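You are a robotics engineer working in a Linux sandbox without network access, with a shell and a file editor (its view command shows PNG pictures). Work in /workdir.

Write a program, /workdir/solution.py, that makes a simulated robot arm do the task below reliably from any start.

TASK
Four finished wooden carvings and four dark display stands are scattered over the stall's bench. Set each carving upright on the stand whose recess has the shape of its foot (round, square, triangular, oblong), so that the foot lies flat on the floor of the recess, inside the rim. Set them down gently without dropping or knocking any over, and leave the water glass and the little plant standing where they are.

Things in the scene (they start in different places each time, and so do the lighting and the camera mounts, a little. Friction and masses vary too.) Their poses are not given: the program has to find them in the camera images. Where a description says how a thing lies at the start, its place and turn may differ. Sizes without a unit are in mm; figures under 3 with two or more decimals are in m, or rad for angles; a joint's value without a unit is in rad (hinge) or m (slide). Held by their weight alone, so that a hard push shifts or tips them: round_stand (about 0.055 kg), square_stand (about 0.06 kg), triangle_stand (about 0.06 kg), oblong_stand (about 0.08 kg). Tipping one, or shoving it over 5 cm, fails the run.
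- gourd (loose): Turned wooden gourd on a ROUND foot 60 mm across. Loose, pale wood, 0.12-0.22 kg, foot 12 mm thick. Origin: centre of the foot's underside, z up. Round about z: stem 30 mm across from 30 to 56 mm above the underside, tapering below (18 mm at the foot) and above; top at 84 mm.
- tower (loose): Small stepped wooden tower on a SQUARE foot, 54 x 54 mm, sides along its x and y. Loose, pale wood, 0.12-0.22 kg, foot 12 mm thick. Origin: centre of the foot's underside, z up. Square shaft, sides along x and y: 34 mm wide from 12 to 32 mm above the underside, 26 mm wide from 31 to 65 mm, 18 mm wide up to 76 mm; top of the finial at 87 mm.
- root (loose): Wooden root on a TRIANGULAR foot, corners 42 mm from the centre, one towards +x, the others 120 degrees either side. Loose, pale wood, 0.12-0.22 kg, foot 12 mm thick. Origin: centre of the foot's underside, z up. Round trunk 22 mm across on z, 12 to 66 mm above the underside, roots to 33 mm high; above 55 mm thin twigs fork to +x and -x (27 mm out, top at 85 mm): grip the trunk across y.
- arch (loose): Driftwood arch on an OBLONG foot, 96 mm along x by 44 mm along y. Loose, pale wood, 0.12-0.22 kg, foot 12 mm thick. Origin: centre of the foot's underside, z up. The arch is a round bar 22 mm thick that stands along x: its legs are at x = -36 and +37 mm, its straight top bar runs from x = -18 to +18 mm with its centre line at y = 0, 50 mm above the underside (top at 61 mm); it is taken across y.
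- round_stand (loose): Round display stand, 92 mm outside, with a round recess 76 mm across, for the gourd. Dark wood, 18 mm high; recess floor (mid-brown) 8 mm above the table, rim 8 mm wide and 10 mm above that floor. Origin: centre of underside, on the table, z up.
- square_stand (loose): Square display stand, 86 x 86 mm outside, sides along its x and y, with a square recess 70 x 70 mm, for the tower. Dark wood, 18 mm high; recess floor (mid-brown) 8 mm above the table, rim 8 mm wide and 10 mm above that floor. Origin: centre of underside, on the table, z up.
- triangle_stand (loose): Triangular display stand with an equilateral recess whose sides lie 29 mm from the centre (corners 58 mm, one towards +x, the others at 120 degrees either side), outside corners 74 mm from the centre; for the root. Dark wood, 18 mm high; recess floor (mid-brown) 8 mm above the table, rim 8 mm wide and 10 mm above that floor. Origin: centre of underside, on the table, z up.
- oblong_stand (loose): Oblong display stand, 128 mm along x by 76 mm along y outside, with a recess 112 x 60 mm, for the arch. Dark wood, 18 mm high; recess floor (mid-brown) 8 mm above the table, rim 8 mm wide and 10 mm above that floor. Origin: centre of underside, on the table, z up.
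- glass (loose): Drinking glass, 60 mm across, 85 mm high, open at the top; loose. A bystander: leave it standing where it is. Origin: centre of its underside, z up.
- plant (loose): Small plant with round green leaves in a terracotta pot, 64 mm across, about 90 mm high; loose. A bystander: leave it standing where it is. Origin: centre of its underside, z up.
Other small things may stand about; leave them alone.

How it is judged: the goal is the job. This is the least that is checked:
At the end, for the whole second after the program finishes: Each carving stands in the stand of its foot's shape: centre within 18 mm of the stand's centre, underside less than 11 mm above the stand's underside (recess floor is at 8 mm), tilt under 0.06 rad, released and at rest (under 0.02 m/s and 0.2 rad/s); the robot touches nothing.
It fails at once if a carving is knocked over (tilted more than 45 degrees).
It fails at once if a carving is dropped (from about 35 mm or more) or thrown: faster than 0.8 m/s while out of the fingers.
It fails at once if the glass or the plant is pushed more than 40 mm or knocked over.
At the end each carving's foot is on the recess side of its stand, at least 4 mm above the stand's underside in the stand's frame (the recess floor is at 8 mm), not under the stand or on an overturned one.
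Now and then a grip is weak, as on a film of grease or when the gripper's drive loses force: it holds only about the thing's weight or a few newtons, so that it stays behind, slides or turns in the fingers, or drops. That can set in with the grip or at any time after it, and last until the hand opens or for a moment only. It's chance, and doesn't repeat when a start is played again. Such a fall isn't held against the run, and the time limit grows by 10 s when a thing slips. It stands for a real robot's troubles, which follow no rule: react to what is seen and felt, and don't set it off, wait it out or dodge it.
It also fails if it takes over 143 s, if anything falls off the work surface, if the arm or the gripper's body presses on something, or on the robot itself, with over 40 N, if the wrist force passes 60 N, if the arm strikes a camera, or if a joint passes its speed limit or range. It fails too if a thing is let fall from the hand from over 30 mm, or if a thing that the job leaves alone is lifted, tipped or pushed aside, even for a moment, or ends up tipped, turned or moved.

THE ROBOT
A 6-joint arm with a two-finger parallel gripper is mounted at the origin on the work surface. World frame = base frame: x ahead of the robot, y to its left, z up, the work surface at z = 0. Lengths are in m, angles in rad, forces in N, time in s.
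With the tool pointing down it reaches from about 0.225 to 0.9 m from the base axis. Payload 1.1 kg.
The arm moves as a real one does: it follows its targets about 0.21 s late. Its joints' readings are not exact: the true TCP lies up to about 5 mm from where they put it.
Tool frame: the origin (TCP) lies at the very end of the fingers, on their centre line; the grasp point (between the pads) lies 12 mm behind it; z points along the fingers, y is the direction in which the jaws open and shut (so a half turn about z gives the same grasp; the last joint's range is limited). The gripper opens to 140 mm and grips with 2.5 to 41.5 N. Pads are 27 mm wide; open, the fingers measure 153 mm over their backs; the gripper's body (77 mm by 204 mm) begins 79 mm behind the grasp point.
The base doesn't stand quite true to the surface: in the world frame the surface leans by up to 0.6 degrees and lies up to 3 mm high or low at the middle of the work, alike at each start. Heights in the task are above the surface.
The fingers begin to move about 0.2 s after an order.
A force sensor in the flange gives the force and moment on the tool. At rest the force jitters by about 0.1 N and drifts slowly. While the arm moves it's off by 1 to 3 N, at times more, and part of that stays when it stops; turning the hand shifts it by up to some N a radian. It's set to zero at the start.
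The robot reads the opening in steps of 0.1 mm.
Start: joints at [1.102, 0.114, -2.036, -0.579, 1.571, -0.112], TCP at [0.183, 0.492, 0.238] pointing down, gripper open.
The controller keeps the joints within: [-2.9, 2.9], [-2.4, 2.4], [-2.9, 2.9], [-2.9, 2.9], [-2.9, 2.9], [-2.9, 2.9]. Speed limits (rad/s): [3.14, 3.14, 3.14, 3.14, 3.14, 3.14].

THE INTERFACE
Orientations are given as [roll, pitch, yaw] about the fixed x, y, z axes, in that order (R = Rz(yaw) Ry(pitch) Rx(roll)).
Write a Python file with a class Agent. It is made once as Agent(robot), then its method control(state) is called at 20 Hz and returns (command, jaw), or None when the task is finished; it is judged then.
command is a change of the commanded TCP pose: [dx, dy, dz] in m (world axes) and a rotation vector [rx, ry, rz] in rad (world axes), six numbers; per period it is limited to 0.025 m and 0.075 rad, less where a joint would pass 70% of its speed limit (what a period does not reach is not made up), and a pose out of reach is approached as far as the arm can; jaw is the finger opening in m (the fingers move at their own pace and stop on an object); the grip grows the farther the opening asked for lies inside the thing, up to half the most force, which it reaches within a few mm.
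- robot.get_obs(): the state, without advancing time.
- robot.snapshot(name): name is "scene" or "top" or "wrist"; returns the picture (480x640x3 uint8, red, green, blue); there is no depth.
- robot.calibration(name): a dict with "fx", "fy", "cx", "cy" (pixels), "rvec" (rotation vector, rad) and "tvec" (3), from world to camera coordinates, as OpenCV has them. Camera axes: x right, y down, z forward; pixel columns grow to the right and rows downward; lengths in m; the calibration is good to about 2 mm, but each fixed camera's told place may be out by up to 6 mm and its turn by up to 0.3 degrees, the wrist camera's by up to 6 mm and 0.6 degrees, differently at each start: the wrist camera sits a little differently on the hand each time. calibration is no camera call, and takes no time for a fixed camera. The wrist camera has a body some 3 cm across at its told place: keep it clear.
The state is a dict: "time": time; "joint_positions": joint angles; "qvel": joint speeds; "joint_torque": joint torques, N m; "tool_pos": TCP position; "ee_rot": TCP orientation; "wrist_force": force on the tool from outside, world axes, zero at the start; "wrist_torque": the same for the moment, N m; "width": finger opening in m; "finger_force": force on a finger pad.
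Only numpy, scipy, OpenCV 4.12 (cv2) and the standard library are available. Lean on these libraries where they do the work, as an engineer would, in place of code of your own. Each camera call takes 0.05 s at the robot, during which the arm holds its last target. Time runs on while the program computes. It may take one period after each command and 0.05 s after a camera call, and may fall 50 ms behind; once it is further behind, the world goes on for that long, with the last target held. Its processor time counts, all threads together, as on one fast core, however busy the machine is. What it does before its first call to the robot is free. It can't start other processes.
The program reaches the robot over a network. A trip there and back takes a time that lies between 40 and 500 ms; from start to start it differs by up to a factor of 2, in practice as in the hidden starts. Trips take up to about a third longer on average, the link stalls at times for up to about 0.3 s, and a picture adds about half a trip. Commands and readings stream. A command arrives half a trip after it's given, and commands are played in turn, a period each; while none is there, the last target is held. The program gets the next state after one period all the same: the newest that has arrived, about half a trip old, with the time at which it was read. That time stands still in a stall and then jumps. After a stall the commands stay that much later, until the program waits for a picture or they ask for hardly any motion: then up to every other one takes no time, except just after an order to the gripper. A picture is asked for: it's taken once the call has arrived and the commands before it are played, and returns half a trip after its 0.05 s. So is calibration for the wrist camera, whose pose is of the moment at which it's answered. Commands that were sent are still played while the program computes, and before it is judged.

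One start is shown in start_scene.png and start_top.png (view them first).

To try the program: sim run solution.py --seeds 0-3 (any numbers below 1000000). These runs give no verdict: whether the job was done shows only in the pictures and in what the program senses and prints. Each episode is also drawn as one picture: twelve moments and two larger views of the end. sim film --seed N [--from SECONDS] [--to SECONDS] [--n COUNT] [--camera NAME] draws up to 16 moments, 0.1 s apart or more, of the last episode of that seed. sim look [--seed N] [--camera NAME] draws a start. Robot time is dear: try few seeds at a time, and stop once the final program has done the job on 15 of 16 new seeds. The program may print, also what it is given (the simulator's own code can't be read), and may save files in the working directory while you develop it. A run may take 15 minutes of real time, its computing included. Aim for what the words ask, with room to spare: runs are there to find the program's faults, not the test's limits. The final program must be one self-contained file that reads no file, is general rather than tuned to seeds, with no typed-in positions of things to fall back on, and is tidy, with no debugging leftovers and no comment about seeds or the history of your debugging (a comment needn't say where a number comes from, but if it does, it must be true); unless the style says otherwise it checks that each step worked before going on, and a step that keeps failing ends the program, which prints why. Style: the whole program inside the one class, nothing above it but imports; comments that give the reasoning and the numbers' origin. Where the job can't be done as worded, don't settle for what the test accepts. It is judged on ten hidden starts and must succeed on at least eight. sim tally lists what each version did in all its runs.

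View /workdir/start_scene.png

View /workdir/start_top.png

```bash
cd /workdir; ls -la; sim --help; sim run --help; sim look --help; sim film --help; nproc; python3 -c "import cv2,scipy,numpy;print(cv2.__version__,scipy.__version__,numpy.__version__)"
```

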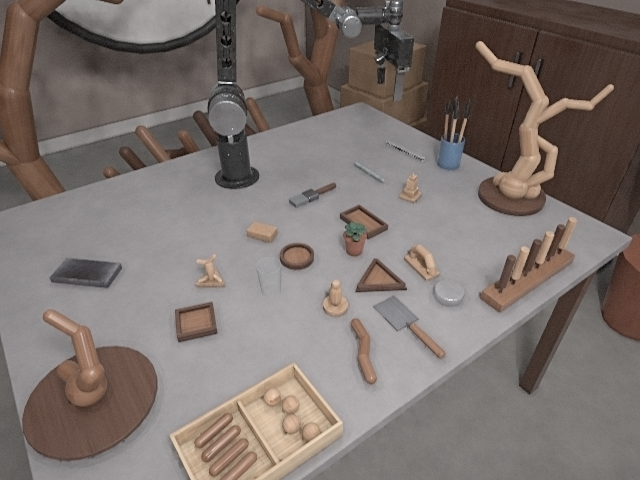

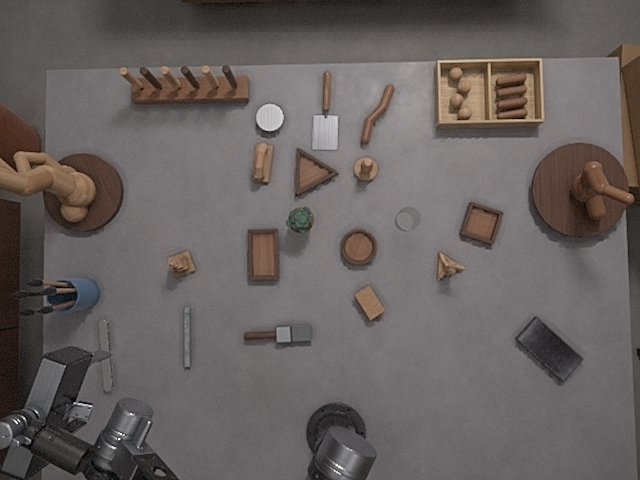

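```text
total 856
drwxr-xr-x  3 agent agent   4096 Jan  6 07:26 .
drwxr-xr-x 23 root  root    4096 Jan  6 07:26 ..
drwxr-xr-x  2 agent agent   4096 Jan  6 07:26 pics
-rw-r--r--  1 agent agent 436025 Jan  1  1970 start_scene.png
-rw-r--r--  1 agent agent 424191 Jan  1  1970 start_top.png
usage: sim [-h] {run,look,film,tally} ...

positional arguments:
  {run,look,film,tally}

options:
  -h, --help            show this help message and exit
usage: sim run [-h] [--seeds SEEDS] [--film] program

positional arguments:
  program

options:
  -h, --help     show this help message and exit
  --seeds SEEDS
  --film
usage: sim look [-h] [--seed SEED] [--camera CAMERA]

options:
  -h, --help       show this help message and exit
  --seed SEED
  --camera CAMERA
usage: sim film [-h] [--seed SEED] [--from START] [--to STOP] [--n N]
                [--camera CAMERA]

options:
  -h, --help       show this help message and exit
  --seed SEED
  --from START
  --to STOP
  --n N
  --camera CAMERA
4
4.12.0 1.16.1 2.3.5
```

```bash
cd /workdir; for s in 1 2 3; do sim look --seed $s --camera top; done; sim look --seed 1 --camera wrist; sim look --seed 1; ls pics
```

```text
picture: /workdir/pics/look_1.png
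picture: /workdir/pics/look_2.png
picture: /workdir/pics/look_3.png
picture: /workdir/pics/look_4.png
picture: /workdir/pics/look_5.png
look_1.png
look_2.png
look_3.png
look_4.png
look_5.png
```

View /workdir/pics/look_1.png

View /workdir/pics/look_2.png

View /workdir/pics/look_3.png

View /workdir/pics/look_4.png

View /workdir/pics/look_5.png

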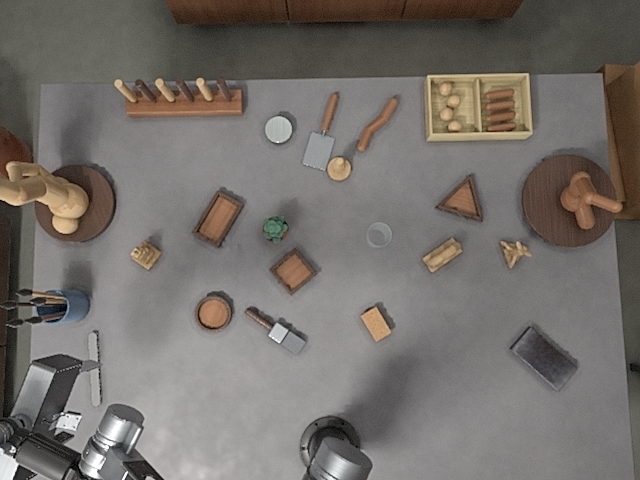

